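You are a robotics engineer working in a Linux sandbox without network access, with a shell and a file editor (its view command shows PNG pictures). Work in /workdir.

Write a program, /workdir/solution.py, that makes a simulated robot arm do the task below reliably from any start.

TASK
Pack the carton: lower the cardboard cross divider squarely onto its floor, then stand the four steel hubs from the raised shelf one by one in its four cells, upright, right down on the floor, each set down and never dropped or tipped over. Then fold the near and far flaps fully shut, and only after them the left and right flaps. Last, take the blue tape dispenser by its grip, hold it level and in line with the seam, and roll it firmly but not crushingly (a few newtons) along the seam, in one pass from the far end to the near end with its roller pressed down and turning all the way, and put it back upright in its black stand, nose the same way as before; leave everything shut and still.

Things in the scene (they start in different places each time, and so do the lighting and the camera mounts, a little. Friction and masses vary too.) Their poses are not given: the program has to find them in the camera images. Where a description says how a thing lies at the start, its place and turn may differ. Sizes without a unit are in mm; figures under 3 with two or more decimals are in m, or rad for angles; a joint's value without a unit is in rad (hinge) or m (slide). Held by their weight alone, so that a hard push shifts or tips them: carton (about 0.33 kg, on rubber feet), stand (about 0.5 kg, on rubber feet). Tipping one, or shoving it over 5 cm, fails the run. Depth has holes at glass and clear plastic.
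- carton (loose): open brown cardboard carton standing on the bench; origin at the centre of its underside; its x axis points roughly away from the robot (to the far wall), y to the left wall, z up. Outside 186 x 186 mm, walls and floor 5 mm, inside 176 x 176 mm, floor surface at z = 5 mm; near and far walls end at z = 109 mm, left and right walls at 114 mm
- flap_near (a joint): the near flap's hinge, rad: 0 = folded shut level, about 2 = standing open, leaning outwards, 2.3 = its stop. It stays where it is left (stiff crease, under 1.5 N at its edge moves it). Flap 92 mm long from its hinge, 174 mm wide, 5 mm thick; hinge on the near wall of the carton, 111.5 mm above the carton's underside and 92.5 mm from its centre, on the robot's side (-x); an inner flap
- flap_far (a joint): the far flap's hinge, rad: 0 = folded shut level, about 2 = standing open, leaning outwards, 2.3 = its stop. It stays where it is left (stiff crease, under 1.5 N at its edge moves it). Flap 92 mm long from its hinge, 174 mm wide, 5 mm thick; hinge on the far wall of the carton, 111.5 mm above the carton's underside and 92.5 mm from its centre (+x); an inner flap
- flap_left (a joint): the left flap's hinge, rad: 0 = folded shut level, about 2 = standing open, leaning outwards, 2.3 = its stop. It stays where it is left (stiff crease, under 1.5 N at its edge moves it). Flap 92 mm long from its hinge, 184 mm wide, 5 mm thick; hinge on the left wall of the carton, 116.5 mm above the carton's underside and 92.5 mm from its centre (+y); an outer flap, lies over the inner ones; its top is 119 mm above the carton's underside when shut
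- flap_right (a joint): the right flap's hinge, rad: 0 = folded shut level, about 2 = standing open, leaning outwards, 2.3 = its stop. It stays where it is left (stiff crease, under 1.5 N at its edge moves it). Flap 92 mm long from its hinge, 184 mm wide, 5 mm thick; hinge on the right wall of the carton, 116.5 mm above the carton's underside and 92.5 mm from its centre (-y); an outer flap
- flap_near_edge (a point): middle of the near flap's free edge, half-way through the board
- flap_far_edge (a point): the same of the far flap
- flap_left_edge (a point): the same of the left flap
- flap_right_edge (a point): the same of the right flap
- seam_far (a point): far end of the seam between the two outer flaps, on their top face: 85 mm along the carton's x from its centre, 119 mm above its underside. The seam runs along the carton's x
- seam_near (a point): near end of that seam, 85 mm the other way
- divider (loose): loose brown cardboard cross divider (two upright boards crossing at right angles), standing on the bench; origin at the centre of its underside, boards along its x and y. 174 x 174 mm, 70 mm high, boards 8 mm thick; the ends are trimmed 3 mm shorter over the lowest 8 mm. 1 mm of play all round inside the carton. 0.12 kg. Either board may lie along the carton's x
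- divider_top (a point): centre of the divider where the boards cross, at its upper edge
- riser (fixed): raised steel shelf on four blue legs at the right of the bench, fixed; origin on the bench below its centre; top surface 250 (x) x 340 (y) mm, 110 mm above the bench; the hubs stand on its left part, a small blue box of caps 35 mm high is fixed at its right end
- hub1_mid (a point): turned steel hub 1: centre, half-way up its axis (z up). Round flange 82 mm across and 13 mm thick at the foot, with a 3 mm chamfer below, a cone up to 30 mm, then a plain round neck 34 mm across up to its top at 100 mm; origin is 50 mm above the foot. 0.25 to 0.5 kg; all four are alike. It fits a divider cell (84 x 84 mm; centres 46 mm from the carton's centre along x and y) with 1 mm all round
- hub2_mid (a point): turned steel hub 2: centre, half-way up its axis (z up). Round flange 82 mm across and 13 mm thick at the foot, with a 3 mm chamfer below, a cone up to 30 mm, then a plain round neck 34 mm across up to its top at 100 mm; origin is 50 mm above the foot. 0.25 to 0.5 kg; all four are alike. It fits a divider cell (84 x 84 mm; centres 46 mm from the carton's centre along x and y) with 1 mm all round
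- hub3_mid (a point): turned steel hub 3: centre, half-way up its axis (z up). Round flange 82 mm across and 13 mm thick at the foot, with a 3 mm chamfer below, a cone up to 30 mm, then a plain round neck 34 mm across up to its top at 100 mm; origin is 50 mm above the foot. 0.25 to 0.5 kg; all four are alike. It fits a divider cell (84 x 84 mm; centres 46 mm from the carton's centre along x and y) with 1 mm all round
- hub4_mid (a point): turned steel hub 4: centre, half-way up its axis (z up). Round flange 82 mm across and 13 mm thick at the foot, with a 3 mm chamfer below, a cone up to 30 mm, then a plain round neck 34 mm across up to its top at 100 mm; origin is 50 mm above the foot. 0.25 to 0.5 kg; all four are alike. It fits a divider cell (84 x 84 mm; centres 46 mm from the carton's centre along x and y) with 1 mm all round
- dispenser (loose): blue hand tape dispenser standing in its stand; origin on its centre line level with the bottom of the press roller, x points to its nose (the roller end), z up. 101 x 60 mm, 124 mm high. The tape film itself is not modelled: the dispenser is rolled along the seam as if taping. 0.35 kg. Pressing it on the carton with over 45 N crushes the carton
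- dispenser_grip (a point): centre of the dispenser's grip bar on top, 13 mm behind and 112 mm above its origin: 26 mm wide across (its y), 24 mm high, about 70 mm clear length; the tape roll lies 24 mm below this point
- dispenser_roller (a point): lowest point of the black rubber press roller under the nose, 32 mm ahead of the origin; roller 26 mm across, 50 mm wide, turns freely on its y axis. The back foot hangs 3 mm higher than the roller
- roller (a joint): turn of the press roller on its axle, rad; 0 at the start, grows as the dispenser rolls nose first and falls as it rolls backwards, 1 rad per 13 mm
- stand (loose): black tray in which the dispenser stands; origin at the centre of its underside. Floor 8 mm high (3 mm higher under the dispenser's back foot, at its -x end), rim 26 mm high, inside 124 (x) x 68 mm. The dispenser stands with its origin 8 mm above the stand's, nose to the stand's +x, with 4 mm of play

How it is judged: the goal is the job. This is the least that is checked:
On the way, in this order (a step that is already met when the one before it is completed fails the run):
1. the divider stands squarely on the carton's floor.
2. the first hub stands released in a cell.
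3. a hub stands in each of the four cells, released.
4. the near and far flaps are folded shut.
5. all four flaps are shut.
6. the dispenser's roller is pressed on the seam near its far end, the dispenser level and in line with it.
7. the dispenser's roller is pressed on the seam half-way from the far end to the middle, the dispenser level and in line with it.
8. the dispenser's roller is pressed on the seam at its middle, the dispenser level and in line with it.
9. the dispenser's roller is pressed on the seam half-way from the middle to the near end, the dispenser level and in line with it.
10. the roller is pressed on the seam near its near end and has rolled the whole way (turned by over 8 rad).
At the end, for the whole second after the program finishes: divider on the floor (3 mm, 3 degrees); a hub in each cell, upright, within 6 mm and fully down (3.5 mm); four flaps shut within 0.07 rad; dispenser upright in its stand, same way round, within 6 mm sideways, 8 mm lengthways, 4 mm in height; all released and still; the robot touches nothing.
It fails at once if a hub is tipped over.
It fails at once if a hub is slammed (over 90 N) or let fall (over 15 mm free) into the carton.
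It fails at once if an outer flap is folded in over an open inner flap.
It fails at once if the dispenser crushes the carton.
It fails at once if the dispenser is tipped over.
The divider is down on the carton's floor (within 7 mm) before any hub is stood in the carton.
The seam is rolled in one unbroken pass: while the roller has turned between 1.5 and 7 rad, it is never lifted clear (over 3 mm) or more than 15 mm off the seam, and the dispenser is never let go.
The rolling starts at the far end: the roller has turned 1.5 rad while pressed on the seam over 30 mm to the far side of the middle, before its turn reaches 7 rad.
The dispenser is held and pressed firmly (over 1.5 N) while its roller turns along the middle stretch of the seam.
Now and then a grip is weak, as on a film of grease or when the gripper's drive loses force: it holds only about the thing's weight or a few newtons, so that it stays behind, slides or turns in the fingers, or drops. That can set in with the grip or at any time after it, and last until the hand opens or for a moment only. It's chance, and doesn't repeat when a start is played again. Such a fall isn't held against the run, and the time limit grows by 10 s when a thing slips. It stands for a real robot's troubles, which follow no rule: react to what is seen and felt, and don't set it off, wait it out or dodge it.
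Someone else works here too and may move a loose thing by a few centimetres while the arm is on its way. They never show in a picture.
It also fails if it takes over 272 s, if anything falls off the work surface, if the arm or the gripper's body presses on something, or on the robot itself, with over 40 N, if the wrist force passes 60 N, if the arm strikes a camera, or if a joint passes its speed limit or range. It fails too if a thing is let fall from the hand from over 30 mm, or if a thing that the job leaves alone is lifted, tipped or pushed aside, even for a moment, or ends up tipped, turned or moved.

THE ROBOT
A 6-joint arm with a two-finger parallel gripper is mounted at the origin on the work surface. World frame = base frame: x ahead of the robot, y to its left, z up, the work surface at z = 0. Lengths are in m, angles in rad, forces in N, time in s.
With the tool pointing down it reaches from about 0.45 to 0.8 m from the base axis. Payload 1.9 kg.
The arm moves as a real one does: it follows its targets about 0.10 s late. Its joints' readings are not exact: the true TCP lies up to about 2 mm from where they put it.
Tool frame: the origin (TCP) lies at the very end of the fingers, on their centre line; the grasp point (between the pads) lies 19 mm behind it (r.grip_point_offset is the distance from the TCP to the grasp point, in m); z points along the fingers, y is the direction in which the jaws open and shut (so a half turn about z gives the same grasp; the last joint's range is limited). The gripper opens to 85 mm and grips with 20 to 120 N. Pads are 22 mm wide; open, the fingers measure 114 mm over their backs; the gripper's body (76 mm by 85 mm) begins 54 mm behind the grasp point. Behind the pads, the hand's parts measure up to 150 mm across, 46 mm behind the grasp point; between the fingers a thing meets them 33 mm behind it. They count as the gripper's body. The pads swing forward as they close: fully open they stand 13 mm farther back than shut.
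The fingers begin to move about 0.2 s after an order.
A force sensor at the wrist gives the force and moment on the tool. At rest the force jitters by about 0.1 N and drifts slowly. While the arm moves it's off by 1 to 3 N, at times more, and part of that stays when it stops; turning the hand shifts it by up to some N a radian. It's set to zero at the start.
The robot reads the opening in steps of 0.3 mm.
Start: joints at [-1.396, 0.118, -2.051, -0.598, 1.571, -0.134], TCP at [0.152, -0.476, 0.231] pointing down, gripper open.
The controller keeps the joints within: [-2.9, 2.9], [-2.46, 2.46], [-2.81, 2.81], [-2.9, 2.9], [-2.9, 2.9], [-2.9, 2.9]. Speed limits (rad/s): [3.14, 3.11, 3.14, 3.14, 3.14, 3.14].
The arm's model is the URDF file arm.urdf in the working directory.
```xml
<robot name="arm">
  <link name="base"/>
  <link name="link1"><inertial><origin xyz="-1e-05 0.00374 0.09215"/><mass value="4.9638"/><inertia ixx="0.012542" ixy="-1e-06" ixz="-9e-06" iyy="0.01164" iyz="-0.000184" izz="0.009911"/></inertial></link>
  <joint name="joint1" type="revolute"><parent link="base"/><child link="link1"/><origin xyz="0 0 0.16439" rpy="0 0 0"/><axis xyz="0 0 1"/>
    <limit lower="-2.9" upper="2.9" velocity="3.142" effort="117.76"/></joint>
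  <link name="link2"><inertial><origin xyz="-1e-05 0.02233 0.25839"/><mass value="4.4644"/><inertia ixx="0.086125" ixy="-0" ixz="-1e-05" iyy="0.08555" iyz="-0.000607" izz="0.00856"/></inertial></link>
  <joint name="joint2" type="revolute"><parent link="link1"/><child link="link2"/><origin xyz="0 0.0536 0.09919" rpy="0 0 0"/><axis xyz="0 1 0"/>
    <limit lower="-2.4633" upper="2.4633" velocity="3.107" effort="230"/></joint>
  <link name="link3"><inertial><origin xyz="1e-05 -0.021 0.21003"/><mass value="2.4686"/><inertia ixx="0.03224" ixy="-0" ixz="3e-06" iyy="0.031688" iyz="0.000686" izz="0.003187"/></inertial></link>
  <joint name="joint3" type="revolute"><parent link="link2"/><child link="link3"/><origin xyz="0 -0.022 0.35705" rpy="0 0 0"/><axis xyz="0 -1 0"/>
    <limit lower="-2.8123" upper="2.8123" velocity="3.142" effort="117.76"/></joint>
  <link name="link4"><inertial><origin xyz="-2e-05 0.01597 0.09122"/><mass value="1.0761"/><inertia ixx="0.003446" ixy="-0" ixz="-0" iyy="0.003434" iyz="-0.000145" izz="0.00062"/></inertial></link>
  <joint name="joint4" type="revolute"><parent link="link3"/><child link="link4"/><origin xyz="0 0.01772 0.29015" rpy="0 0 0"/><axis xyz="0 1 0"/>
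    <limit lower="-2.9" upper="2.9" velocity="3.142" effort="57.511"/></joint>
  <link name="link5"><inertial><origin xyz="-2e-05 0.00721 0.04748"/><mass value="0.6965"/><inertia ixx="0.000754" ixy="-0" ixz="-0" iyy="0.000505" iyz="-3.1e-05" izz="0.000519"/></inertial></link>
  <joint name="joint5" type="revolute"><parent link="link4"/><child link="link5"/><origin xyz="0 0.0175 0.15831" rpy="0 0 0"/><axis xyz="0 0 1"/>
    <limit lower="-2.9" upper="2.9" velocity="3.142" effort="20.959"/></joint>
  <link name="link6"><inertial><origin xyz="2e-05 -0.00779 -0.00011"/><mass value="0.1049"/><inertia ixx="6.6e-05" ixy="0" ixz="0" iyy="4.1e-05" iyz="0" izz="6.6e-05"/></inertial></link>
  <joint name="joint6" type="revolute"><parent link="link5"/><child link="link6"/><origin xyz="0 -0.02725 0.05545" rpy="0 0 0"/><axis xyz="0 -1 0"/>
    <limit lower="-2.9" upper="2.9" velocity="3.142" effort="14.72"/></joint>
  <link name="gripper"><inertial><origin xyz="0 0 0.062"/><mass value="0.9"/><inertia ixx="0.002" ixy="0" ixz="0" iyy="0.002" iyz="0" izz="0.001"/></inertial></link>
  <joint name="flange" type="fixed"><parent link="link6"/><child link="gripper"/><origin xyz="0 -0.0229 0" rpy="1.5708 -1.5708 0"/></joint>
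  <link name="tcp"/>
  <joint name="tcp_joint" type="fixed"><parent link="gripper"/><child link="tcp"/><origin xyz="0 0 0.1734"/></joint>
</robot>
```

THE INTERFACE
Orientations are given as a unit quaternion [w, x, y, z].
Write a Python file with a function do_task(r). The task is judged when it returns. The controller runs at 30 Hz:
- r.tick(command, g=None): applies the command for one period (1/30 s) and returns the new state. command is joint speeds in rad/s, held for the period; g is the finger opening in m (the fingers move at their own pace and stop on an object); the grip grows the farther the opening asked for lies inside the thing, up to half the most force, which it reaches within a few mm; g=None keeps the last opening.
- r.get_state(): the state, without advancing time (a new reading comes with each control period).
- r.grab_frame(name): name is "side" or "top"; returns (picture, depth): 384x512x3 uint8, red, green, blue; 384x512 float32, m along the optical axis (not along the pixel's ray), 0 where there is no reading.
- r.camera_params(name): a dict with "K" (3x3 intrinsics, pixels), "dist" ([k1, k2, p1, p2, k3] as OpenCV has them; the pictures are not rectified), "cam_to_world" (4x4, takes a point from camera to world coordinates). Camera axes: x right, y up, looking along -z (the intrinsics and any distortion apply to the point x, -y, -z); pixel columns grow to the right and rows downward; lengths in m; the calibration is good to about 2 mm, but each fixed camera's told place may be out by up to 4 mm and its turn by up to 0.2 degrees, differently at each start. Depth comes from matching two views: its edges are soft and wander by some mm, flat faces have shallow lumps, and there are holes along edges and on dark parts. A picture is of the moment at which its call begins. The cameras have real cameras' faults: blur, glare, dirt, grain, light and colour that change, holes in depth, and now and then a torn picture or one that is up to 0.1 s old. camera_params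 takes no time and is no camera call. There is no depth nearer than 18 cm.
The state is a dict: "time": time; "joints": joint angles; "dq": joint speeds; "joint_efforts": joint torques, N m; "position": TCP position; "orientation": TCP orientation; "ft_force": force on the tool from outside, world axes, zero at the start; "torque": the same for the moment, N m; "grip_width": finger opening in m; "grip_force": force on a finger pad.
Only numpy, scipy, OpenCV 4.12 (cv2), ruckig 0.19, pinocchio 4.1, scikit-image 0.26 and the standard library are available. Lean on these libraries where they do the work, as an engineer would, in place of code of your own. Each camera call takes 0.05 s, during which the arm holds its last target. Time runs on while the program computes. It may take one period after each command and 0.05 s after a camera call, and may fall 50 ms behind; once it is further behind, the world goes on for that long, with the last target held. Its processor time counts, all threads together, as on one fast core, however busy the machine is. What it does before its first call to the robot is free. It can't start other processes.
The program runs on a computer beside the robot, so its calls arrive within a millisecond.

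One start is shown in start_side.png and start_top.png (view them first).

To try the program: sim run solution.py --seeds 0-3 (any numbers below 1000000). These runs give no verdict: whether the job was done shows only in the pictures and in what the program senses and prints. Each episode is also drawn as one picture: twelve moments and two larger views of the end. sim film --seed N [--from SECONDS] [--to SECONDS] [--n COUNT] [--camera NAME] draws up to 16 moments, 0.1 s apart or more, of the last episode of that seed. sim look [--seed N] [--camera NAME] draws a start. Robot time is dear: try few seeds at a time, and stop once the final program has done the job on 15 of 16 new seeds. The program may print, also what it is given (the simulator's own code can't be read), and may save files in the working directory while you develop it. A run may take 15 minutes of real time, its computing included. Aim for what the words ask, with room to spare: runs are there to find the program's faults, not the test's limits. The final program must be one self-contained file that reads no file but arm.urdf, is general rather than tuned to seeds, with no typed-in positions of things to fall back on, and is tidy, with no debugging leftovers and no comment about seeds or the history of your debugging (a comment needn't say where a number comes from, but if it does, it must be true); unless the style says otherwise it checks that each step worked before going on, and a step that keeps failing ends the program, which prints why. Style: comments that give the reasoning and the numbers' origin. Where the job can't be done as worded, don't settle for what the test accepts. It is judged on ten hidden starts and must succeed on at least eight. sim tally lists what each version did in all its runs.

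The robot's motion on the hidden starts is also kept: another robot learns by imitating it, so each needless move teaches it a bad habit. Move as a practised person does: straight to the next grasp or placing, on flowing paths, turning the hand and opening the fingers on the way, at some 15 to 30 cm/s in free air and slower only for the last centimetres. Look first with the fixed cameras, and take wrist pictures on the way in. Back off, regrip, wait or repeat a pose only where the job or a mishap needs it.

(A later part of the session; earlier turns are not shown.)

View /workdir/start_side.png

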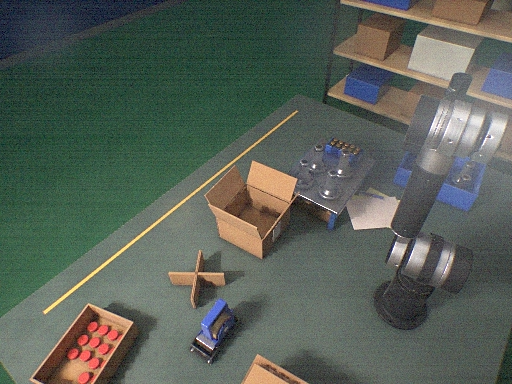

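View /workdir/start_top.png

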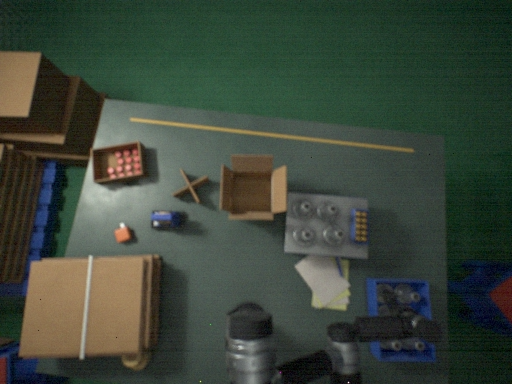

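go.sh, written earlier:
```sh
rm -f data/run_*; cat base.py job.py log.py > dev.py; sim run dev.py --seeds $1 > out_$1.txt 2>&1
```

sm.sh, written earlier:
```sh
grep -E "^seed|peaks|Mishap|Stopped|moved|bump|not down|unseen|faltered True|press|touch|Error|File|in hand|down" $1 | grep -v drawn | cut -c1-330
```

```bash
cd /workdir && cat job.py
```

```bash
cd /workdir && cat base.py; cat inj.py; cat build.sh go.sh sm.sh
```

```text


# ------------------------------------------------------------------- the job

TRIES = 5
GOOD_MATCH = 0.8              # things in plain view match by over 0.9
CLEAN_MATCH = 0.94            # the wrist matches less when the forearm is in front of it
FIRM_GRIP = 50.0              # N; a sound grip reads about 60
OVER_ALL = 0.235              # 25 mm over the open flaps and the hubs on the shelf
AJAR = 0.12                   # rad; shut flaps are seen within about 0.04 of zero
SEAM_END = 0.083              # the roller runs to 2 mm from each end of the seam
FLOOR_FORCE = 4.5             # N; more than rubbing on a wall gives
ROLLING_FORCE = 6.0           # N: over 1.5 N even when the moving sensor is 3 N out


@dataclass
class Grasp:
    """How a kind of thing is held: the tool's x lies along the thing's."""
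    x: float                  # the TCP in the thing's frame
    z: float
    width: float              # of the thing between the pads
    opening: float            # of the fingers on the way in and out
    period: float             # the turn after which the grasp is the same
    touch: float              # N, the least rise in force that means it has met something
    rim: float                # how far from its centre it is likely to catch on an edge
    trust: float              # weight of a picture of it in the hand, against the grasp's own


# The divider is pinched on one board, the 22 mm pads 6 mm clear of the other board;
# the fingers spoil pictures of so thin a thing by 2 to 3 mm, so these only show gross slips.
# A hub is held by the top 28 mm of its neck: any lower and the fingers' backs would meet
# the carton's walls.  On the dispenser the fingertips stay 7 mm over the tape roll.
GRASPS = {"divider": Grasp(-0.021, 0.046, 0.008, 0.036, np.pi / 2, 2.0, 0.085, 0.0),
          "hub": Grasp(0.0, 0.072, 0.034, 0.056, np.pi, 3.0, 0.040, 0.4),
          "dispenser": Grasp(0.013, 0.095, 0.026, 0.052, 2 * np.pi, 3.0, 0.040, 0.4)}
# In a cell the hand stands diagonally, where its knuckles have most room between the flaps.
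HUB_TURN = -np.pi / 4


@dataclass(eq=False)
class Thing:
    kind: Kind
    pose: np.ndarray          # as the cameras see it; the carton's ends with its flap angles

    @property
    def free(self):
        """The entries of the pose that change when it is pushed about."""
        return [X, Y, YAW] if self.kind.period else [X, Y]

    def distance(self, pose):
        return np.linalg.norm(self.pose[:2] - pose[:2])


class Packer:
    def __init__(self, robot):
        self.arm = Arm(robot)
        self.side, self.top = self.cameras = Camera(robot, "side"), Camera(robot, "top")
        self.sightings = []           # of the wrist: the arm's (x, y) less the camera's
        self.offset = np.zeros(5)     # their mean, which takes a seen pose to the arm's frame
        self.thing = None             # the thing being fetched or carried
        self.in_hand = None           # its pose in the hand's frame
        self.held_width = None        # the fingers' gap when they closed on it
        self.weak_for = 0.0           # s for which the grip has now been weak
        self.faltered = False         # this grip has been weak, so the thing may have shifted
        self.may_turn_back = False    # it can still be stood back where it was
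        self.empty_cells = [(CELL, CELL), (-CELL, CELL), (CELL, -CELL), (-CELL, -CELL)]
        self.seam_rolled = False
        self.survey()

    # ---- finding things

    def candidates(self, kind, region, ground, yaw=0.0, count=1, angles=(), also_free=()):
        """Things of a kind that the latest pictures show in a region, best first."""
        found = []
        for rough in search(self.cameras, kind, region, ground, yaw, count):
            thing = Thing(kind, np.r_[rough, angles])
            starts = [thing.pose]
            if kind is DISPENSER:     # the slice through its grip does not show the nose
                starts.append(beside(rough, 2 * kind.outline_x, turn=np.pi))
            thing.pose, match = max((fit(self.cameras, kind, start, [*thing.free, *also_free])
                                     for start in starts), key=lambda result: result[1])
            print('  cand', kind.name, thing.pose[:3] * 1e3, thing.pose[3:], round(match, 2))  #D
            if match > GOOD_MATCH and abs(thing.pose[Z] - ground) < 8 * MM:
                found.append(thing)
        return found

    def survey(self):
        """Find everything before moving, and bring the two cameras to agree."""
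        for camera in self.cameras:
            camera.look(3)
            camera.level()
        found = [self.candidates(CARTON, REACH, 0.0, angles=[2.0] * 4, also_free=range(5, 9)),
                 self.candidates(DIVIDER, REACH, 0.0),
                 self.candidates(DISPENSER, REACH, STAND_FLOOR),
                 self.candidates(HUB, REACH, SHELF_TOP, count=4)]
        things = sum(found, [])
        if len(things) < 7:
            raise Failure(f"of seven things only these were found: {[t.kind.name for t in things]}")
        self.carton, self.divider, self.dispenser, *self.hubs = things
        self.stand = Thing(STAND, at_height(self.dispenser.pose, 0.0))
        seen = np.array([[fit([c], t.kind, t.pose, [X, Y])[0][:2] for t in things]
                         for c in self.cameras])
        for camera, shift in zip(self.cameras, (seen.mean(0) - seen).mean(1)):
            camera.eye[:2] += shift
        for thing, place in zip(things, seen.mean(0)):
            thing.pose[:2] = place

    def is_there(self, thing, also_free=()):
        """Update a thing from the side picture, unless it is not about where it was."""
        pose, match = fit([self.side], thing.kind, thing.pose, [*thing.free, *also_free])
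        print('  check', thing.kind.name, (pose - thing.pose)[[0, 1, 3]] * [1e3, 1e3, 57], pose[5:], round(match, 2))  #D
        if match < GOOD_MATCH or thing.distance(pose) > 8 * MM:
            return False
        thing.pose = pose
        return True

    def find_again(self, thing, around, radius, grounds, also_free=()):
        """Search for a thing that has moved, standing at any of some heights."""
        for camera in self.cameras:
            camera.look(3)
        if thing.kind is HUB and self.carton.distance(around) < 0.12 and self.find_in_cell(thing):
            return True
        others = [hub for hub in self.hubs if hub is not thing and thing.kind is HUB]
        region = np.array([around[:2] - radius, around[:2] + radius])
        for ground in grounds:
            found = self.candidates(thing.kind, region, ground, thing.pose[YAW],
                                    4 if others else 1, thing.pose[5:], also_free)
            found = [f for f in found if all(f.distance(o.pose) > 0.04 for o in others)]
            if found:
                thing.pose = min(found, key=lambda f: f.distance(around)).pose
                return True
        return False

    def find_in_cell(self, hub):
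        """Look for a hub in the empty cells, fully down or not; only its top shows there."""
        pose, match = max((fit(self.cameras, HUB_TOP, beside(self.carton.pose, *cell, height),
                               [X, Y, Z], ground=CARTON_FLOOR)
                           for cell in self.empty_cells for height in (0.005, 0.04, 0.07)),
                          key=lambda result: result[1] - result[0][Z])
        print('  in cell', pose * 1e3, match, [round(fit(self.cameras, HUB_TOP, beside(self.carton.pose, *cell, height), [X, Y, Z], ground=CARTON_FLOOR)[1], 2) for cell in self.empty_cells for height in (0.005, 0.04, 0.07)])  #D
        if match > GOOD_MATCH:
            hub.pose = pose
        return match > GOOD_MATCH

    def glance(self, thing, also_free=()):
        """On the way down to a thing, see if it is still there; the top view is blocked by now.

        The same picture shows the wrist, which ties the camera's frame to the arm's.
        """
        arm = self.arm
        self.side.look()
        wrist = np.r_[arm.place, arm.joints[0], 0.0]
        seen, match = fit([self.side], WRIST, wrist - self.offset, [X, Y, Z], ground=0.0)
        print('  wrist', (wrist - seen)[:3] * 1e3, round(match, 2))  #D
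        if match > CLEAN_MATCH and not arm.target[PITCH]:
            self.sightings.append((wrist - seen)[:2])
            self.offset[:2] = np.mean(self.sightings, axis=0)
        if not self.is_there(thing, also_free):
            arm.brake()
            if not self.find_again(thing, thing.pose, 0.08, [thing.pose[Z]], also_free):
                raise Mishap(f"the {thing.kind.name} cannot be seen")
            print(f"The {thing.kind.name} has been moved.")

    # ---- handling things

    @property
    def grasp(self):
        return GRASPS[self.thing.kind.name]

    def hand_for(self, pose, lift=0.0):
        """The hand's pose that puts the held thing level at a seen pose, or `lift` over it."""
        yaw = self.arm.turned(pose, self.grasp.period)[YAW]
        hand = np.r_[pose[:3] + [0, 0, lift], yaw, np.clip(-self.in_hand[PITCH], -0.3, 0.3)]
        return beside(hand, *-self.in_hand[:3]) + self.offset

    def travel(self, goal, height, speed, end_speed, opening=None):
        """Up to `height`, across and down to a pose in one sweep, arriving still on the move."""
        now = self.arm.target
        if np.linalg.norm((goal - now)[:2]) < 0.02:
            self.arm.move([(goal, speed / 2, 0)])
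            return
        height = max(height, goal[Z] + 0.025)
        legs = [(at_height(goal, height), speed, 0.06), (goal, speed, 0)]
        if now[Z] < height - 0.02:
            legs.insert(0, (at_height(now, height), speed, 0.04))
        self.arm.move(legs, end_speed, opening)

    def veer(self, goal):
        """A leg that takes up the last correction within the next 12 mm of a descent."""
        return at_height(goal, max(self.arm.target[Z] - 0.012, goal[Z] + MM)), SLOW, 0.006

    def pick(self, thing, height):
        """Go to a thing, crossing at `height`, and grip it."""
        arm = self.arm
        self.thing = thing
        grasp = self.grasp
        self.in_hand = np.array([-grasp.x, 0, -grasp.z, 0, 0])

        def hand(lift=0.0):
            # A hub is round: it is taken with the hand already turned for its cell.
            yaw = self.carton.pose[YAW] + HUB_TURN if thing.kind is HUB else thing.pose[YAW]
            return self.hand_for(np.r_[thing.pose[:3], yaw, 0], lift)

        self.travel(hand(thing.kind.height - grasp.z + 0.02), height, FAST, 0.06, grasp.opening)
        arm.opening = grasp.opening
        self.glance(thing)
        path, rest = arm.path([self.veer(hand()), (hand(), SLOW, 0)]), arm.wrench[Z]
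        for n, pose in enumerate(path):
            arm.step(pose)
            if arm.wrench[Z] - rest > 6:
                arm.halt()
                raise Mishap(f"the fingers ran into something at the {thing.kind.name}")
            if n == len(path) - 3:    # the fingers start 0.2 s late, just as the arm arrives
                arm.opening = 0.0
        for _ in range(24):
            arm.step(arm.target)
            if arm.state["grip_force"] > FIRM_GRIP:
                break
        arm.hold(DT)
        width, force = arm.state["grip_width"], arm.state["grip_force"]
        print('gripped', thing.kind.name, round(width * 1e3, 1), round(force))  #D
        if abs(width - grasp.width) > 4 * MM or force < FIRM_GRIP:
            raise Mishap(f"bad grip on the {thing.kind.name} ({width / MM:.0f} mm, {force:.0f} N)")
        self.held_width, self.faltered, self.may_turn_back = width, False, True
        arm.watch = self.mind_grip

    def mind_grip(self):
        """Notice, in every period, if the held thing is gone or is no longer held well."""
        state, name = self.arm.state, self.thing.kind.name
        if state["grip_width"] < self.held_width - 3 * MM:
            self.arm.watch = None
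            raise Mishap(f"the {name} slipped out of the fingers")
        weak = state["grip_force"] < FIRM_GRIP
        self.weak_for = self.weak_for + DT if weak else 0.0
        self.faltered |= weak
        # With a grip that stays weak it is safer to stand the thing back than to carry it off.
        if (self.may_turn_back and self.weak_for > 0.25
                and self.thing.distance(self.arm.target) < 0.05):
            self.may_turn_back = False
            raise Mishap(f"the grip on the {name} is weak")

    def see_in_hand(self):
        """Update the held thing's pose in the hand from the side picture; False if not seen."""
        arm, kind, believed = self.arm, self.thing.kind, self.in_hand
        hand = np.r_[arm.place, arm.target[YAW:]] - self.offset
        # Between flat pads it can only slide down, or swing about the jaws' axis.
        pads, results = np.array([0, 0, 0.015]), []
        for slide, swing in [(0, 0), (0.015, 0), (0, 0.25), (0, -0.25), (0.015, 0.25),
                             (0.015, -0.25), (0, 0.6), (0, -0.6), (0.01, 0.9), (0.01, -0.9)]:
            pivot = beside(hand, *pads) + [0, 0, -slide, 0, swing]
            guess = beside(pivot, *believed[:3] - pads) + [0, 0, 0, 0, believed[PITCH]]
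            results.append(fit([self.side], kind, guess, [X, Y, Z, PITCH], ground=0.0))
            if results[-1][1] > 0.9:
                break
        pose, match = max(results, key=lambda result: result[1])
        if match < GOOD_MATCH:
            print('  in hand unseen', match)  #D
            return False
        pitch = hand[PITCH] + believed[PITCH]
        print('  pitch', round((pose[PITCH] - pitch) * 57, 1), len(results), 'faltered', self.faltered)  #D
        if abs(pose[PITCH] - pitch) < 0.08:       # three times its noise: fit again without it
            pose, _ = fit([self.side], kind, np.r_[pose[:PITCH], pitch], [X, Y, Z], 0.0, rounds=1)
        else:
            pitch = pose[PITCH]
        seen = np.r_[rotation(*hand[YAW:]).T @ (pose - hand)[:3], 0, pitch - hand[PITCH]]
        change = seen - believed
        print('  in hand', kind.name, change[:3] * 1e3, round(change[PITCH] * 57, 1), round(match, 2), 'world', (rotation(hand[YAW]) @ change[:3])[:2] * 1e3, round(arm.state['grip_force']))  #D
        if np.linalg.norm(change[:3]) > 8 * MM or abs(change[PITCH]) > 0.08:
            self.faltered = True
        else:
            # Nothing has plainly moved, so the picture only refines what the grasp says.
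            # Its height, being up to 0.1 s old, counts only if the grip has been weak.
            change *= [self.grasp.trust, self.grasp.trust, self.faltered, 0, 0]
        self.in_hand = believed + change
        return True

    def bring(self, site, spot, lift, height, also_free=()):
        """Carry the held thing, its foot at `height`, to `lift` over `spot()`; look at both."""
        self.travel(self.hand_for(spot(), lift), height - self.in_hand[Z], CARRY, 0.04)
        self.may_turn_back = False
        self.glance(site, also_free)
        if not self.see_in_hand():
< truncated lines 283-285 >
...f not self.see_in_hand():
                raise Mishap(f"the {self.thing.kind.name} is not seen in the hand")

    def lower(self, floor, lip):
        """Feel the held thing down until it stands, the TCP at `floor`; False if it will not.

        The arm is stiff and 0.1 s late, so it goes slowly where contact is likely: at the
        floor, and within `lip`, the span of heights over it where an edge may be met.
        """
        arm, grasp = self.arm, self.grasp
        foot = rotation(*arm.target[YAW:]) @ (self.in_hand[:3] - [0, 0, SENSOR_TO_TCP])
        arm.unloaded = arm.wrench
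        speed, bumps, last_bump = -arm.velocity[Z], 0, np.inf
        while bumps < 12 and arm.place[Z] > floor - 5 * MM:
            load, height = arm.load(), arm.place[Z] - floor
            force, sideways = load[:3], np.linalg.norm(load[:2])
            past_lip = height < lip[0] - 0.012
            # A hub that has slid down in the fingers reaches the floor early.
            at_floor = height < 5 * MM or (self.faltered and past_lip and self.thing.kind is HUB)
            if force[Z] > (FLOOR_FORCE if at_floor else grasp.touch):
                arm.halt()
                if at_floor:
                    print('  down', round(height * 1e3, 1), force, 'bumps', bumps)  #D
                    return True
                # Caught on an edge.  A chamfer pushes it the right way; on a flat ledge
                # the moment about its foot tells which side is resting there.
                moment = load[3:] - np.cross(foot, force)
                away = force[:2] + np.array([moment[Y], -moment[X]]) / grasp.rim
                print('  bump', round(height * 1e3, 1), force, moment, away)  #D
                sidestep = np.r_[away / np.linalg.norm(away), 0.6, 0, 0] * MM
                for _ in range(4):
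                    arm.step(arm.target + sidestep / 4)
                bumps += 4 if past_lip else 1
                speed, last_bump = 0.0, height
                continue
            ahead = arm.target[Z] - floor
            speed = min(speed + 0.15 * DT, 0.025 if self.faltered else 0.06,
                        CREEP + 4 * max(ahead - MM, 0),
                        0.018 + 5 * max(ahead - lip[1], 2 * (lip[0] - ahead), 0),
                        CREEP if height > last_bump - 2 * MM else np.inf)
            # Give way to rubbing, for the nearly empty carton slides at about 2.5 N.
            give = force[:2] / max(sideways, 1.0) * np.clip((sideways - 1.0) * 0.08, 0, 0.25) * MM
            arm.step(arm.target + np.r_[give, -speed * DT, 0, 0])
        arm.halt()
        print('  not down', round((arm.place[Z] - floor) * 1e3, 1))  #D
        return False

    def put(self, site, spot, lift, height, lip, detour=None):
        """Stand the held thing at `spot()` in `site` and let go, once the floor has been felt."""
        arm, name = self.arm, self.thing.kind.name
        for _ in range(2):
            self.bring(site, spot, lift, height)
            # The divider jams in the carton at a tilt of 2 degrees, less than can be seen.
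            doubtful = self.faltered and self.thing is self.divider
            if doubtful or (site is self.carton and abs(self.in_hand[PITCH]) > 0.15):
                raise Mishap(f"the {name} has shifted in the fingers")
            goal = self.hand_for(spot())
            legs = [(at_height(goal, goal[Z] + lip[1] + 0.008), SLOW, 0)]
            if detour is not None:
                legs.insert(0, (at_height(goal, goal[Z] + lip[1] + 0.028) + detour, 0.15, 0.005))
            arm.move([self.veer(legs[0][0]), *legs], 0.04)
            if self.lower(goal[Z], lip):
                print('  ended off', (arm.target - goal)[:2] * 1e3)  #D
                self.thing.pose = np.r_[spot()[:3], arm.target[YAW], 0]
                arm.open(self.grasp.width + 0.008)
                return
        raise Mishap(f"the {name} will not go down")

    # ---- the steps; each can start again from wherever a mishap has left things

    def is_in_carton(self, thing):
        return thing.distance(self.carton.pose) < 0.09 and thing.pose[Z] < CARTON_FLOOR + 4 * MM

    def place_divider(self):
        askew = nearest_turn(self.divider.pose[YAW] - self.carton.pose[YAW], 0, np.pi / 2)
        if self.is_in_carton(self.divider) and abs(askew) < 0.03:
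            return
        self.pick(self.divider, OVER_ALL + 0.015)
        # The trimmed ends enter freely; the shoulders 8 mm up may meet the walls' tops.
        self.put(self.carton, lambda: beside(self.carton.pose, z=CARTON_FLOOR), 0.18, OVER_ALL,
                 lip=(0.094, 0.103))

    def place_hub(self, hub):
        if not self.is_in_carton(hub):
            self.pick(hub, OVER_ALL + 0.015)
            # The aim is 0.5 mm towards the walls, which only guide it once it is inside.
            cell = np.array(self.empty_cells[0]) * (1 + 0.5 * MM / CELL)
            # It passes the walls' tops 4 mm inside them, which leaves the divider's top as
            # the only edge to enter; the chamfer would meet that 67 mm over the floor.
            inwards = np.r_[rotation(self.carton.pose[YAW])[:2, :2] @ -np.sign(cell), 0, 0, 0]
            self.put(self.carton, lambda: beside(self.carton.pose, *cell, CARTON_FLOOR, HUB_TURN),
                     0.185, OVER_ALL, lip=(0.066, 0.071), detour=4 * MM * inwards)
        self.empty_cells.remove(min(self.empty_cells,
                                    key=lambda c: hub.distance(beside(self.carton.pose, *c))))

    def fold(self, index):
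        """Sweep a flap shut from behind with the closed fingertips, and press it home."""
        arm, carton = self.arm, self.carton
        bearing, hinge_height, _ = list(FLAPS.values())[index]
        # The fingers push with their flanks, which stay narrow well above the tips.  Of
        # the two such turns for the outer flaps, the one towards the dispenser's is taken.
        like = carton.pose[YAW] if index < 2 else self.dispenser.pose[YAW]
        yaw = nearest_turn(carton.pose[YAW] + bearing, like, np.pi)
        yaw = arm.turned(np.r_[carton.pose[:3], yaw, 0], 2 * np.pi)[YAW]
        length, lever, half_tip, half_board = 0.092, 0.068, 0.011, 2.5 * MM

        def hand_at(angle):
            """The hand's pose that touches the back of the flap when it stands at `angle`."""
            if angle > np.pi / 2:
                # The flap's edge lies against the finger.  Pushed level it can lock on the
                # rubber, so the finger rises a little faster than the edge does.
                out = -length * np.cos(angle) + half_board
                up = length * np.sin(angle) - (length - lever) - 0.016 * (angle - np.pi / 2)
            else:                     # the tip lies on the flap, `lever` from the hinge
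                out = -lever * np.cos(angle) + half_board * np.sin(angle)
                up = lever * np.sin(angle) + half_board * np.cos(angle)
            frame = beside(carton.pose, turn=bearing)
            place = beside(frame, 0.0925 + out + half_tip, 0, hinge_height * MM + up)[:3]
            return np.r_[place, yaw, 0] + self.offset

        def behind():                 # 0.2 rad is 18 mm at the edge
            return max(carton.pose[5 + index] + 0.2, np.pi / 2)

        above = at_height(hand_at(behind()), OVER_ALL - 0.02)
        legs = [(at_height(above, OVER_ALL + 0.01), FAST, 0.04), (above, FAST, 0)]
        if arm.target[Z] < OVER_ALL - 0.02:
            legs.insert(0, (at_height(arm.target, OVER_ALL + 0.01), FAST, 0.05))
        arm.move(legs, 0.08, opening=0.0)
        arm.opening = 0.0
        self.glance(carton, range(5, 6 + index))
        if any(carton.pose[5:5 + index] > AJAR):
            raise Mishap("a flap has come open again")
        angles = [*np.linspace(behind(), np.pi / 2, 4)[1:], *np.radians([70, 50, 30, 15, 4])]
        legs = [self.veer(hand_at(behind())), (hand_at(behind()), 0.15, 0.006),
                *[(hand_at(a), SLOW if a > np.pi / 2 else 0.15, 0.008) for a in angles]]
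        rest = arm.wrench[:3]
        for pose in arm.path(legs, CREEP):
            arm.step(pose)
            if np.linalg.norm(arm.wrench[:3] - rest) > 10:        # the crease takes 2 N
                arm.halt()
                carton.pose[5 + index] = min(np.linspace(0.2, carton.pose[5 + index], 20),
                                             key=lambda a: np.linalg.norm(hand_at(a) - pose))
                raise Mishap("a flap is blocked")
        gap = arm.feel_down(hand_at(0.0)[Z], 3.0, 0.0, CREEP)
        print('flap', index, gap and round(gap * 1e3, 1), arm.wrench[:3])  #D
        if gap is None or gap > 3 * MM:
            carton.pose[5 + index] = 2 * AJAR
            raise Mishap("a flap's stop was not felt where it should be")
        carton.pose[5 + index] = 0.0

    def shut_flaps(self):
        for index in range(4):
            if self.carton.pose[5 + index] > AJAR:
                self.fold(index)

    def roll_seam(self):
        """Roll the held dispenser nose first along the seam, from far to near."""
        arm = self.arm

        def seam(x):
            return beside(self.carton.pose, x - ROLLER_X, 0, CARTON_TOP)

        self.bring(self.carton, lambda: seam(SEAM_END), 0.024, CARTON_TOP + 0.03, [7, 8])
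        if any(self.carton.pose[7:] > AJAR):
            raise Mishap("a flap has come open again")
        if self.in_hand[PITCH]:
            raise Mishap("the dispenser has turned in the fingers")
        start, end = self.hand_for(seam(SEAM_END)), self.hand_for(seam(-SEAM_END))
        arm.move([(at_height(start, start[Z] + 0.014), 0.05, 0)], 0.04)
        gap = arm.feel_down(start[Z], 2.0, (8 if self.faltered else 3) * MM, 0.04)
        if gap is None:
            raise Mishap("the carton was not felt under the roller")
        self.in_hand[Z] -= gap
        print('touch', (arm.place - start[:3]) * 1e3)  #D
        across, give, forces = rotation(start[YAW])[:, Y], np.zeros(3), []
        # Setting off makes the hand dip for a moment, so the roll starts gently.
        for pose in arm.path([(at_height(end, arm.target[Z]), 0.06, 0)], acceleration=0.08):
            force = (arm.wrench - arm.unloaded)[:3]
            forces.append(force[Z])
            # Keep the pressure (gains in mm/N; the contact gives about 6 N/mm).  Since the
            # dip passes by itself, a moderate excess is eased off slowly.
            excess = force[Z] - ROLLING_FORCE
            give[Z] += np.clip(excess * (0.012 if 0 < excess < 10 else 0.04), -0.3, 0.5) * MM
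            # A roller that runs a little askew may find its own line.
            give += across * np.clip(force @ across * 0.03, -0.05, 0.05) * MM
            arm.step(pose + np.r_[give, 0, 0] + [0, 0, 0.06 * MM * excess, 0, 0])
        print('press', np.round(forces[::3], 1), 'min', min(forces), give * 1e3)  #D
        self.dispenser.pose, self.may_turn_back = seam(-SEAM_END), True
        if np.percentile(forces, 10) < 1.5:
            raise Mishap("the roller was not pressed firmly all the way")
        self.seam_rolled = True

    def rack_dispenser(self):
        # The rim is 18 mm over the stand's floor; the frame's sides would meet it 7 mm up.
        self.put(self.stand, lambda: beside(self.stand.pose, z=STAND_FLOOR), 0.045,
                 CARTON_TOP + 0.03, lip=(0.005, 0.017))

    def tape(self):
        self.shut_flaps()             # only does anything if one has been seen open again
        self.pick(self.dispenser, 0.17)
        if not self.seam_rolled:
            if self.dispenser.distance(self.stand.pose) < 0.05:   # moved together, if at all
                self.stand.pose = at_height(self.dispenser.pose, 0.0)
            self.roll_seam()
        self.rack_dispenser()
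        self.arm.move([(at_height(self.arm.target, self.arm.target[Z] + 0.08), 0.2, 0)])
        self.side.look()
        if (not self.is_there(self.dispenser, [Z])
                or self.dispenser.pose[Z] > STAND_FLOOR + 5 * MM):
            raise Mishap("the dispenser is not down in its stand")

    # ---- putting things right

    def stand_back(self):
        """Stand the held thing where it last stood, however it now hangs, and let go."""
        arm, pose = self.arm, self.thing.pose
        lift = 0.08                   # room for a thing that has slid or swung
        if self.thing.distance(arm.target) < 0.05:
            lift = np.clip(arm.target[Z] - self.hand_for(pose)[Z], 0, lift)
        self.travel(self.hand_for(pose, lift), OVER_ALL - self.in_hand[Z], CARRY, 0.0)
        self.side.look()
        if self.see_in_hand() and lift > 0.03:
            arm.move([(at_height(self.hand_for(pose), arm.target[Z]), SLOW, 0)])
        arm.feel_down(self.hand_for(pose)[Z], self.grasp.touch, 0.005, 0.025)
        arm.open(self.grasp.opening)

    def recover(self):
        """Get back to an empty hand, with the place of the thing it was after known."""
        arm, thing = self.arm, self.thing
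        self.may_turn_back = False
        arm.brake()
        if thing is None:
            return
        if not arm.watch:
            arm.open(self.grasp.width + 0.016)
        elif thing is self.dispenser and thing.distance(self.stand.pose) < 0.02:
            self.rack_dispenser()
        else:
            self.stand_back()
        self.side.look()
        if self.is_there(thing):
            return
        lost_at = arm.target
        # Up and round to the right, where the arm hides the spot from neither camera.
        raised = at_height(lost_at, 0.30)
        aside = np.r_[rotation(-0.5) @ raised[:3], raised[YAW] - 0.5, 0]
        arm.move([(raised, FAST, 0.04), (aside, FAST, 0)])
        # It may have come down on the shelf, the bench or the carton's floor, the divider,
        # or the carton's top.
        grounds = [thing.pose[Z], 0.003, 0.075, CARTON_TOP - 0.005]
        if not self.find_again(thing, lost_at, 0.15, grounds, [Z]):
            raise Failure(f"the {thing.kind.name} is nowhere to be seen standing upright")

    def attempt(self, step, *arguments):
        for attempt in range(TRIES):
            try:
                if attempt:
                    self.recover()
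                step(*arguments)
                self.thing = None
                return
            except Mishap as mishap:
                print(f"Mishap: {mishap}.")
        raise Failure(f"{step.__name__} failed {TRIES} times")

    def run(self):
        self.attempt(self.place_divider)
        for hub in sorted(self.hubs, key=lambda h: h.distance(self.carton.pose)):
            self.attempt(self.place_hub, hub)
        self.attempt(self.shut_flaps)
        self.attempt(self.tape)
        print("Packed, shut and taped.")


def do_task(r):
    cv2.setNumThreads(1)
    np.set_printoptions(suppress=True, precision=2, linewidth=200)  #D
    with np.errstate(invalid="ignore", divide="ignore"):    # rays that miss, holes in depth
        try:
            Packer(r).run()
        except Failure as failure:
            print(f"Stopped: {failure}.")
```

```text
"""Pack a carton: divider in, four hubs in, flaps shut, seam rolled, dispenser back.

Things are found by drawing their known shapes into the two depth images and
moving the drawings until they match.  That is good to a millimetre or two; the
rest of the 1 mm fits is done by feel, with the wrist's force sensor.

Lengths are in m, except in the shapes and outlines, which are in mm as in the
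task.  A pose is (x, y, z, yaw, pitch), the pitch being about the turned y axis.
"""
from dataclasses import dataclass
from typing import Callable

import cv2
import numpy as np
import pinocchio as pin
from scipy.interpolate import CubicHermiteSpline

MM = 1e-3
DT = 1 / 30
X, Y, Z, YAW, PITCH = range(5)


class Failure(Exception):
    """A step keeps failing, so the job cannot go on."""


class Mishap(Exception):
    """A step went wrong in a way that is worth another try."""


def rotation(yaw, pitch=0.0):
    return pin.rpy.rpyToMatrix(0.0, float(pitch), float(yaw))


def nearest_turn(angle, wanted, period):
    """The one of angle + k * period that is nearest to `wanted`."""
    return wanted + (angle - wanted + period / 2) % period - period / 2


def beside(pose, x=0.0, y=0.0, z=0.0, turn=0.0):
    """The pose at (x, y, z) in the frame of `pose`, turned further about the vertical."""
    place = pose[:3] + rotation(pose[YAW], pose[PITCH]) @ [x, y, z]
    return np.r_[place, pose[YAW] + turn, pose[PITCH]]


def at_height(pose, z):
    return np.r_[pose[:Z], z, pose[YAW:]]


# ---------------------------------------------------------------- the things

def box(x0, x1, y0, y1, z0, z1, axes=np.eye(3), origin=(0, 0, 0), is_round=False):
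    """A solid: a box or, if round, the cylinder about its z axis that fills it."""
    return (is_round, axes, np.array(origin) * MM,
            np.array([x0, y0, z0]) * MM, np.array([x1, y1, z1]) * MM)


def cylinder(radius, z0, z1, axes=np.eye(3), origin=(0, 0, 0)):
    return box(-radius, radius, -radius, radius, z0, z1, axes, origin, True)


# In folding order: bearing of the hinge from the carton's centre, its height, flap width (mm).
FLAPS = {"near": (np.pi, 111.5, 174), "far": (0.0, 111.5, 174),
         "right": (-np.pi / 2, 116.5, 184), "left": (np.pi / 2, 116.5, 184)}


def carton_solids(*flap_angles):
    solids = [box(-93, 93, -93, 93, 0, 5),
              box(-93, -88, -93, 93, 0, 109), box(88, 93, -93, 93, 0, 109),
              box(-93, 93, -93, -88, 0, 114), box(-93, 93, 88, 93, 0, 114)]
    for (bearing, height, width), angle in zip(FLAPS.values(), flap_angles):
        solids.append(box(-92, 0, -width / 2, width / 2, -2.5, 2.5, rotation(bearing, angle),
                          rotation(bearing) @ [92.5, 0, height]))
    return solids


DIVIDER_SOLIDS = [box(-87, 87, -4, 4, 0, 70), box(-4, 4, -87, 87, 0, 70)]
HUB_SOLIDS = [cylinder(41, 0, 13), cylinder(27, 13, 19), cylinder(21, 19, 25),
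              cylinder(17, 25, 100)]
# The rim's thickness, the posts, the tape roll and the wrist were measured in the depth images.
STAND_SOLIDS = [box(-67, 67, -39, 39, 0, 8),
                box(-67, -62, -39, 39, 0, 26), box(62, 67, -39, 39, 0, 26),
                box(-67, 67, -39, -34, 0, 26), box(-67, 67, 34, 39, 0, 26)]
# The dispenser's x is taken towards its back here, so that on the seam it is the carton's x.
ALONG_Y = rotation(np.pi / 2, np.pi / 2)
DISPENSER_SOLIDS = [box(-30, 56, -13, 13, 100, 124), box(-30, -22, -13, 13, 30, 100),
                    box(48, 56, -13, 13, 86, 100), box(48, 56, -27, 27, 3, 86),
                    box(-49, -22, -30, 30, 20, 37), box(-40, 56, -30, 30, 11, 39),
                    cylinder(38, -28, 28, ALONG_Y, (13, 0, 50)),
                    cylinder(13, -25, 25, ALONG_Y, (-32, 0, 13))]
# The wrist stands over the TCP, with its link reaching back along -x.
WRIST_SOLIDS = [cylinder(37.5, 130, 173), cylinder(28.5, 173, 288),
                cylinder(7, 240, 286, origin=(-34, 0, 0)),
                cylinder(29, -45, 0, rotation(0, np.pi / 2), (0, 0, 223.5)),
                cylinder(32.5, -300, -54, rotation(0, np.pi / 2), (0, 0, 223.5))]


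@dataclass
class Kind:
    """What a kind of thing looks like."""
    name: str
    solids: Callable          # its solids, given any joint angles that follow the pose
    radius: float             # half the width of a box that holds it
    height: float
    # For searching: a horizontal slice through it, as a band of heights and the
    # signed distance from the slice's outline, given |x| and |y| in mm.
    band: tuple = None
    outline: Callable = None
    period: float = 0.0       # the turn after which the slice looks the same; 0 if round
    outline_x: float = 0.0    # the slice's centre, along the thing's x


CARTON = Kind("carton", carton_solids, 0.15, 0.205, (0.04, 0.10),
              lambda x, y: abs(np.maximum(x, y) - 90) - 5, np.pi / 2)
DIVIDER = Kind("divider", lambda: DIVIDER_SOLIDS, 0.095, 0.07, (0.025, 0.075),
               lambda x, y: np.maximum(np.minimum(x, y) - 5, np.maximum(x, y) - 85), np.pi / 2)
HUB = Kind("hub", lambda: HUB_SOLIDS, 0.045, 0.10, (0.06, 0.11),
           lambda x, y: np.hypot(x, y) - 18)
HUB_TOP = Kind("hub's top", lambda: [cylinder(17, 75, 100)], 0.045, 0.10)
DISPENSER = Kind("dispenser", lambda: DISPENSER_SOLIDS, 0.07, 0.125, (0.104, 0.137),
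                 lambda x, y: np.maximum(x - 42, y - 13), np.pi, 0.013)
STAND = Kind("stand", lambda: STAND_SOLIDS, 0.08, 0.03, (0.012, 0.035),
             lambda x, y: abs(np.maximum(x - 64, y - 36)) - 5, np.pi)
WRIST = Kind("wrist", lambda: WRIST_SOLIDS, 0.04, 0.29)

SHELF_TOP = 0.110
CARTON_FLOOR = 0.005
CARTON_TOP = 0.119
STAND_FLOOR = 0.008
CELL = 0.046                  # cell centres from the carton's, along x and y
ROLLER_X = -0.032
REACH = np.array([[0.25, -0.62], [0.85, 0.62]])     # the part of the bench worth searching


# -------------------------------------------------------------------- seeing

def ray_depths(solids, pose, eye, rays):
    """Depth at which each of the 3 x n rays first meets a solid; inf if it meets none."""
    depth = np.full(rays.shape[1], np.inf, np.float32)
    turn = rotation(pose[YAW], pose[PITCH])
    for is_round, axes, origin, low, high in solids:
        to_solid = (turn @ axes).T
        o = (to_solid @ (eye - pose[:3] - turn @ origin)).astype(np.float32)
        d = to_solid.astype(np.float32) @ rays
        a, b = ((side.astype(np.float32) - o)[:, None] / d for side in (low, high))
        enter, leave = np.minimum(a, b), np.maximum(a, b)
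        if is_round:
            slope = d[0] ** 2 + d[1] ** 2
            middle = -(o[0] * d[0] + o[1] * d[1]) / slope
            half = np.sqrt(float(high[0]) ** 2 * slope - (o[0] * d[1] - o[1] * d[0]) ** 2) / slope
            enter[:2], leave[:2] = middle - half, middle + half
        enter, leave = enter.max(0), leave.min(0)
        depth = np.where((enter < leave) & (enter < depth), enter, depth)
    return depth


class Camera:
    def __init__(self, robot, name):
        params = robot.camera_params(name)
        self.robot, self.name, self.K = robot, name, params["K"]
        self.eye = params["cam_to_world"][:3, 3].copy()
        self.axes = params["cam_to_world"][:3, :3] @ np.diag([1.0, -1.0, -1.0])
        pixels = np.dstack(np.meshgrid(np.arange(512.0), np.arange(384.0)))
        xy = cv2.undistortPoints(pixels.reshape(-1, 1, 2), self.K, params["dist"])
        rays = np.dstack([xy.reshape(384, 512, 2), np.ones((384, 512))])
        self.rays = (rays @ self.axes.T).astype(np.float32)
        self.scale = 1.0
        self.depth = None

    def look(self, frames=1):
        """Take a depth image, NaN in its holes; a median of three outvotes a torn one."""
        images = [self.robot.grab_frame(self.name)[1] for _ in range(frames)]
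        depth = np.median(images, axis=0) if frames > 1 else images[0]
        self.depth = np.where(depth > 0, depth * np.float32(self.scale), np.nan)

    def level(self):
        """Correct the told pose and the depth scale so that the bench comes out at z = 0."""
        points = self.points(REACH[0] - 0.1, REACH[1], (-0.02, 0.02))[::5]
        terms = np.c_[points[:, :2] - self.eye[:2], np.ones(len(points))]
        on_bench = np.ones(len(points), bool)
        for _ in range(5):
            plane = np.linalg.lstsq(terms[on_bench], points[on_bench, 2], rcond=None)[0]
            error = points[:, 2] - terms @ plane
            on_bench = abs(error) < 2.5 * error[on_bench].std()
        tilt = pin.exp3(np.array([-plane[1], plane[0], 0.0]))
        self.axes = tilt @ self.axes
        self.rays = self.rays @ tilt.T.astype(np.float32)
        # A plane cannot tell a wrong camera height from a wrong scale: blame each for half.
        self.eye[2] -= plane[2] / 2
        self.scale = self.eye[2] / (self.eye[2] - plane[2] / 2)
        self.depth *= self.scale

    def window(self, low, high):
        """The part of the image that shows the box between two corners."""
        corners = np.array(np.meshgrid(*zip(low, high))).reshape(3, -1).T
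        pixels = (corners - self.eye) @ self.axes @ self.K.T
        pixels = (pixels[:, :2] / pixels[:, 2:]).astype(int)
        (u0, v0), (u1, v1) = np.maximum(pixels.min(0) - 2, 0), pixels.max(0) + 4
        return slice(v0, v1), slice(u0, u1)

    def points(self, low, high, band):
        """The seen points between two corners (x, y) and within a band of heights."""
        low, high = np.r_[low, band[0]], np.r_[high, band[1]]
        window = self.window(low, high)
        points = (self.eye + self.rays[window] * self.depth[window][..., None]).reshape(-1, 3)
        return points[((points > low) & (points < high)).all(1)]


def search(cameras, kind, region, ground=0.0, yaw=0.0, count=1):
    """Rough poses, best first, of things standing at height `ground` in a region.

    Seen from above, the points in the thing's slice should fill its outline and
    leave a belt around that empty.  Of like turns the nearest to `yaw` is given.
    """
    cell, margin = 4 * MM, 32
    low, high = region[0] - margin * cell, region[1] + margin * cell
    points = np.vstack([c.points(low, high, np.add(kind.band, ground)) for c in cameras])
    size = np.ceil((high - low) / cell).astype(int)
    seen = np.histogram2d(*points[:, :2].T, size, np.c_[low, low + size * cell])[0]
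    seen = np.minimum(2 * cv2.GaussianBlur(seen.astype(np.float32), (0, 0), 0.8), 1)
    grid = np.mgrid[-margin:margin + 1, -margin:margin + 1] * cell / MM
    yaws = yaw + np.linspace(-kind.period / 2, kind.period / 2, 25 if kind.period else 1)
    scores = []
    for turn in yaws:
        distance = kind.outline(*abs(np.tensordot(rotation(-turn)[:2, :2], grid, 1)))
        inside, belt = distance < 0, (distance > 9) & (distance < 25)
        template = inside / inside.sum() - 1.5 * belt / belt.sum()
        scores.append(cv2.matchTemplate(seen, template.astype(np.float32), cv2.TM_CCORR))
    scores, poses = np.array(scores), []
    for _ in range(count):
        k, i, j = np.unravel_index(scores.argmax(), scores.shape)
        centre = region[0] + (np.array([i, j]) + 0.5) * cell
        poses.append(beside(np.r_[centre, ground, yaws[k], 0], -kind.outline_x))
        scores[:, max(i - 14, 0):i + 15, max(j - 14, 0):j + 15] = -np.inf
    return poses


class Patch:
    """The part of one depth image around a thing, and drawings to compare with it."""

    def __init__(self, camera, kind, pose, ground):
        window = camera.window(pose[:3] - [kind.radius, kind.radius, 0],
                               pose[:3] + [kind.radius, kind.radius, kind.height])
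        self.kind, self.eye, self.depth = kind, camera.eye, camera.depth[window]
        # Small things need four rays a pixel for their drawing to move smoothly.
        fine = 2 if self.depth.size < 4000 else 1
        rays = cv2.resize(camera.rays[window], None, fx=fine, fy=fine)
        self.size = rays.shape[:2]
        self.rays = np.ascontiguousarray(rays.reshape(-1, 3).T)
        self.ground = np.float32(ground - self.eye[2]) / self.rays[2]

    def draw(self, pose):
        """The depth to expect, blurred by a pixel as the cameras', and the thing's mask."""
        depth = ray_depths(self.kind.solids(*pose[5:]), pose, self.eye, self.rays)
        layers = np.dstack([np.minimum(depth, self.ground).reshape(self.size),
                            np.isfinite(depth).reshape(self.size)])
        depth, cover = cv2.split(cv2.resize(layers, self.depth.shape[::-1],
                                            interpolation=cv2.INTER_AREA))
        return cv2.GaussianBlur(depth, (0, 0), 1.0), cover > 0.5


def fit(cameras, kind, pose, free, ground=None, rounds=2):
    """Refine the `free` entries of a pose by robust Gauss-Newton steps.

    Also gives the match: the share of the thing's unhidden pixels that agree.
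    """
    pose, free = np.array(pose, float), list(free)
    patches = [Patch(c, kind, pose, pose[Z] if ground is None else ground) for c in cameras]
    steps = np.diag(np.r_[[2 * MM] * 3, [2 * MM / kind.radius] * 2, [0.03] * 4][:len(pose)])[free]
    for n in range(2 * rounds):
        if n % 2 == 0:
            slopes = [np.dstack([(p.draw(pose + s)[0] - p.draw(pose - s)[0]) / 2 for s in steps])
                      for p in patches]
        # The first rows damp the step in directions that the picture says little about.
        rows, errors = [np.eye(len(free))], [np.zeros(len(free))]
        agree = unhidden = total = 0
        for patch, slope in zip(patches, slopes):
            drawn, mask = patch.draw(pose)
            # Depth is noisy by some 4 mm, and its edges wander by most of a pixel.
            edge = sum(cv2.Sobel(drawn, -1, *d, scale=1 / 8) ** 2 for d in ((1, 0), (0, 1)))
            sigma = np.sqrt((4 * MM) ** 2 + 0.5 * cv2.blur(edge, (3, 3)))
            error = (patch.depth - drawn) / sigma
            used = np.isfinite(error) & (cv2.dilate(np.uint8(mask), np.ones((5, 5))) > 0)
            weight = 1 / (1 + (error[used] / 2.5) ** 2)
            rows.append(slope[used] * (weight / sigma[used])[:, None])
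            errors.append(error[used] * weight)
            agrees = abs(error[mask]) < 2
            agree += agrees.sum()
            unhidden += np.sum(agrees | ((patch.depth - drawn)[mask] > -0.03))
            total += mask.sum()
        move = np.linalg.lstsq(np.vstack(rows), np.concatenate(errors), rcond=None)[0]
        pose += np.clip(move, -4, 4) @ steps
    return pose, agree / max(unhidden, 0.3 * total, 1)


# -------------------------------------------------------------------- moving

FAST, CARRY, SLOW = 0.30, 0.25, 0.10      # m/s: empty hand, full hand, near things
CREEP = 0.01                              # m/s; meeting a hard stop at this costs some 15 N
ACCELERATION = 0.7                        # m/s^2, gentle on what is held
PATH_SCALE = np.array([1, 1, 1, 0.14, 0.14])    # m of path that a rad of turn counts as
SENSOR_TO_TCP = 0.1734                    # moments are about the flange (see the URDF)


class Arm:
    """Moves the TCP along smooth paths; at zero pitch the fingers point down."""

    def __init__(self, robot):
        self.robot = robot
        self.model = pin.buildModelFromUrdf("arm.urdf")
        self.data = self.model.createData()
        self.tcp = self.model.getFrameId("tcp")
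        self.state = robot.get_state()
        self.joints = np.array(self.state["joints"])
        pin.framesForwardKinematics(self.model, self.data, self.joints)
        start = self.data.oMf[self.tcp]
        self.target = np.r_[start.translation, np.arctan2(*start.rotation[1::-1, 0]), 0]
        self.velocity = np.zeros(5)
        self.opening = None
        self.unloaded = self.wrench   # what the sensor reads without contact
        self.watch = None             # called after every period; may raise a Mishap
        # With the fingers down, joint 6 = joint 1 - yaw + this constant.
        self.wrist_zero = self.joints[5] - self.joints[0] + self.target[YAW]

    @property
    def place(self):
        return np.array(self.state["position"])

    @property
    def wrench(self):
        return np.r_[self.state["ft_force"], self.state["torque"]]

    def load(self):
        """The wrench from contact.  Small readings are the sensor's drift, and are zeroed out."""
        load = self.wrench - self.unloaded
        if np.linalg.norm(load[:3]) < 1.5:
            self.unloaded = self.unloaded + 0.12 * load
        return load

    def solve(self, pose):
        """Joint angles for a pose, by Newton steps from the present ones."""
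        turn = rotation(pose[YAW], pose[PITCH]) @ np.diag([1.0, -1.0, -1.0])
        joints = self.joints
        for _ in range(20):
            jacobian = pin.computeFrameJacobian(self.model, self.data, joints, self.tcp,
                                                pin.LOCAL_WORLD_ALIGNED)
            now = pin.updateFramePlacement(self.model, self.data, self.tcp)
            error = np.r_[pose[:3] - now.translation, pin.log3(turn @ now.rotation.T)]
            if abs(error).max() < 1e-6:
                return joints
            joints = joints + np.linalg.solve(jacobian, error)
        raise Failure(f"the arm cannot reach {np.round(pose[:3], 3)}")

    def turned(self, pose, period):
        """The pose with the like yaw that needs least turning and keeps joint 6 in range."""
        middle = np.arctan2(pose[Y], pose[X]) + self.wrist_zero
        yaws = nearest_turn(pose[YAW], self.target[YAW], period) + period * np.array([0, -1, 1])
        cost = abs(yaws - self.target[YAW]) + 10 * (abs(yaws - middle) > 2.85)
        return np.r_[pose[:3], yaws[np.argmin(cost)], pose[PITCH]]

    def step(self, pose):
        joints = self.solve(pose)
        self.state = self.robot.tick((joints - self.joints) / DT, self.opening)
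        self.velocity = (pose - self.target) / DT
        self.joints, self.target = joints, np.array(pose)
        if self.watch:
            self.watch()

    def hold(self, seconds):
        for _ in range(round(seconds / DT)):
            self.step(self.target)

    def path(self, legs, end_speed=0.0, acceleration=ACCELERATION):
        """One pose per period along legs of (end pose, speed, rounding of the next corner)."""
        def towards(a, b, length, share):
            return a + (b - a) * min(share, length / (np.linalg.norm((b - a) * PATH_SCALE) + 1e-9))

        poses, limits = [self.target[None]], [[np.linalg.norm(self.velocity * PATH_SCALE)]]
        for (end, speed, rounding), following in zip(legs, [*legs[1:], None]):
            start = poses[-1][-1]
            before = towards(end, start, rounding, 1.0) if following else end
            n = int(np.linalg.norm((before - start) * PATH_SCALE) / MM) + 2
            poses.append(np.linspace(start, before, n + 1)[1:])
            limits.append(np.full(n, speed))
            if following:
                after = towards(end, following[0], rounding, 0.6)
                t = np.linspace(0, 1, int(2 * rounding / MM) + 3)[1:, None]
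                poses.append((1 - t) ** 2 * before + 2 * t * (1 - t) * end + t ** 2 * after)
                limits.append(speed + (following[1] - speed) * t[:, 0])
        poses, limits = np.vstack(poses), np.concatenate(limits)
        distinct = np.r_[True, np.linalg.norm(np.diff(poses, axis=0), axis=1) > 1e-7]
        poses, limits = poses[distinct], limits[distinct]
        if len(poses) < 3:
            return poses[-1:]
        chords = np.diff(poses * PATH_SCALE, axis=0)
        lengths = np.linalg.norm(chords, axis=1)
        bend = np.linalg.norm(np.diff(chords / lengths[:, None], axis=0), axis=1) / lengths[1:]
        limits[1:-1] = np.minimum(limits[1:-1], np.sqrt(acceleration / (bend + 1e-6)))
        limits[-1] = end_speed
        # The square of the speed may change by 2 a s over a distance s, forwards and backwards.
        along = np.r_[0, np.cumsum(lengths)]
        gain = 2 * acceleration * along
        square = np.minimum.accumulate(limits ** 2 - gain) + gain
        square = np.minimum.accumulate((square + gain)[::-1])[::-1] - gain
        speeds = np.sqrt(np.maximum(square, 0))
        times = np.r_[0, np.cumsum(2 * lengths / (speeds[1:] + speeds[:-1]))]
        ticks = np.linspace(0, times[-1], int(np.ceil(times[-1] / DT)) + 1)[1:]
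        covered = CubicHermiteSpline(times, along, speeds)(ticks)
        return np.array([np.interp(covered, along, column) for column in poses.T]).T

    def move(self, legs, end_speed=0.0, opening=None):
        """Follow a path, and change the fingers' opening once well on the way."""
        start = self.target
        for pose in self.path(legs, end_speed):
            self.step(pose)
            if opening is not None and np.linalg.norm((pose - start)[:3]) > 0.08:
                self.opening = opening

    def brake(self):
        velocity = self.velocity
        ticks = int(np.linalg.norm(velocity * PATH_SCALE) / (2 * ACCELERATION * DT)) + 1
        for share in np.linspace(1, 0, ticks + 1)[1:]:
            self.step(self.target + share * velocity * DT)

    def halt(self):
        """End a descent where the arm is now, not at the target that runs 0.1 s ahead of it."""
        self.step(at_height(self.target, self.place[Z]))
        self.velocity = np.zeros(5)

    def feel_down(self, expected, force, margin, speed):
        """Descend until `force` is felt, creeping from `margin` over the expected height on.

        Gives how far over that height it was felt, or None if it was not by 4 mm under it.
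        """
        self.unloaded = self.wrench
        while self.load()[Z] < force:
            if self.place[Z] < expected - 4 * MM:
                return None
            gap = max(self.target[Z] - expected - margin, 0)
            self.step(self.target - [0, 0, min(speed, CREEP + 5 * gap) * DT, 0, 0])
        self.halt()
        return self.place[Z] - expected

    def open(self, width):
        self.watch, self.opening = None, width
        for _ in range(30):
            self.step(self.target)
            if self.state["grip_width"] > width - 2 * MM:
                break

_tick=_R.tick; _P=[]
_pi=Packer.__init__
def _pinit(s,r): _pi(s,r); _P.append(s)
Packer.__init__=_pinit
_S={'grips':0,'was':False,'t':None,'n':0}
def tick(s,c,g=None):
    p=_P[0] if _P else None
    holding=bool(p and p.arm.watch)
    if holding and not _S['was']: _S['grips']+=1; _S['t']=None; print('GRIP',_S['grips'])
    _S['was']=holding; _S['n']+=1
    if holding and _S['t'] is None:
        z=p.arm.place[2]; inc=p.carton.distance(p.arm.target)<.1; k=p.thing.kind.name
        if (k=='divider' and inc and z<.068 and _S['grips']==1) or (k=='hub' and inc and z<.092) or (k=='dispenser' and not _S.get('d') and z<.216 and inc and p.arm.target[0]<p.carton.pose[0]-.035) or (k=='dispenser' and _S.get('d')==1 and p.seam_rolled and z<.110):
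            _S['t']=_S['n']; print('INJECT drop',k)
            if k=='dispenser': _S['d']=_S.get('d',0)+1
    on=holding and _S['t'] is not None
    if on: g=p.held_width+.006
    st=dict(_tick(s,c,g))
    if on: st['grip_force']=10.
    if on and _S['n']>_S['t']+6: st['grip_width']=0.
    return st
_R.tick=tick
cat base.py job.py | grep -v '#D$' | sed '/^#JOB$/d' | cat -s > /tmp/s.py
python3 - <<'P'
import re
s=open('/workdir/base.py').read().rstrip()+'\n\n\n'+open('/workdir/job.py').read().lstrip()
s=''.join(l for l in s.splitlines(True) if not l.rstrip().endswith('#D'))
open('/workdir/solution.py','w').write(s)
P
rm -f data/run_*; cat base.py job.py log.py > dev.py; sim run dev.py --seeds $1 > out_$1.txt 2>&1
grep -E "^seed|peaks|Mishap|Stopped|moved|bump|not down|unseen|faltered True|press|touch|Error|File|in hand|down" $1 | grep -v drawn | cut -c1-330
```

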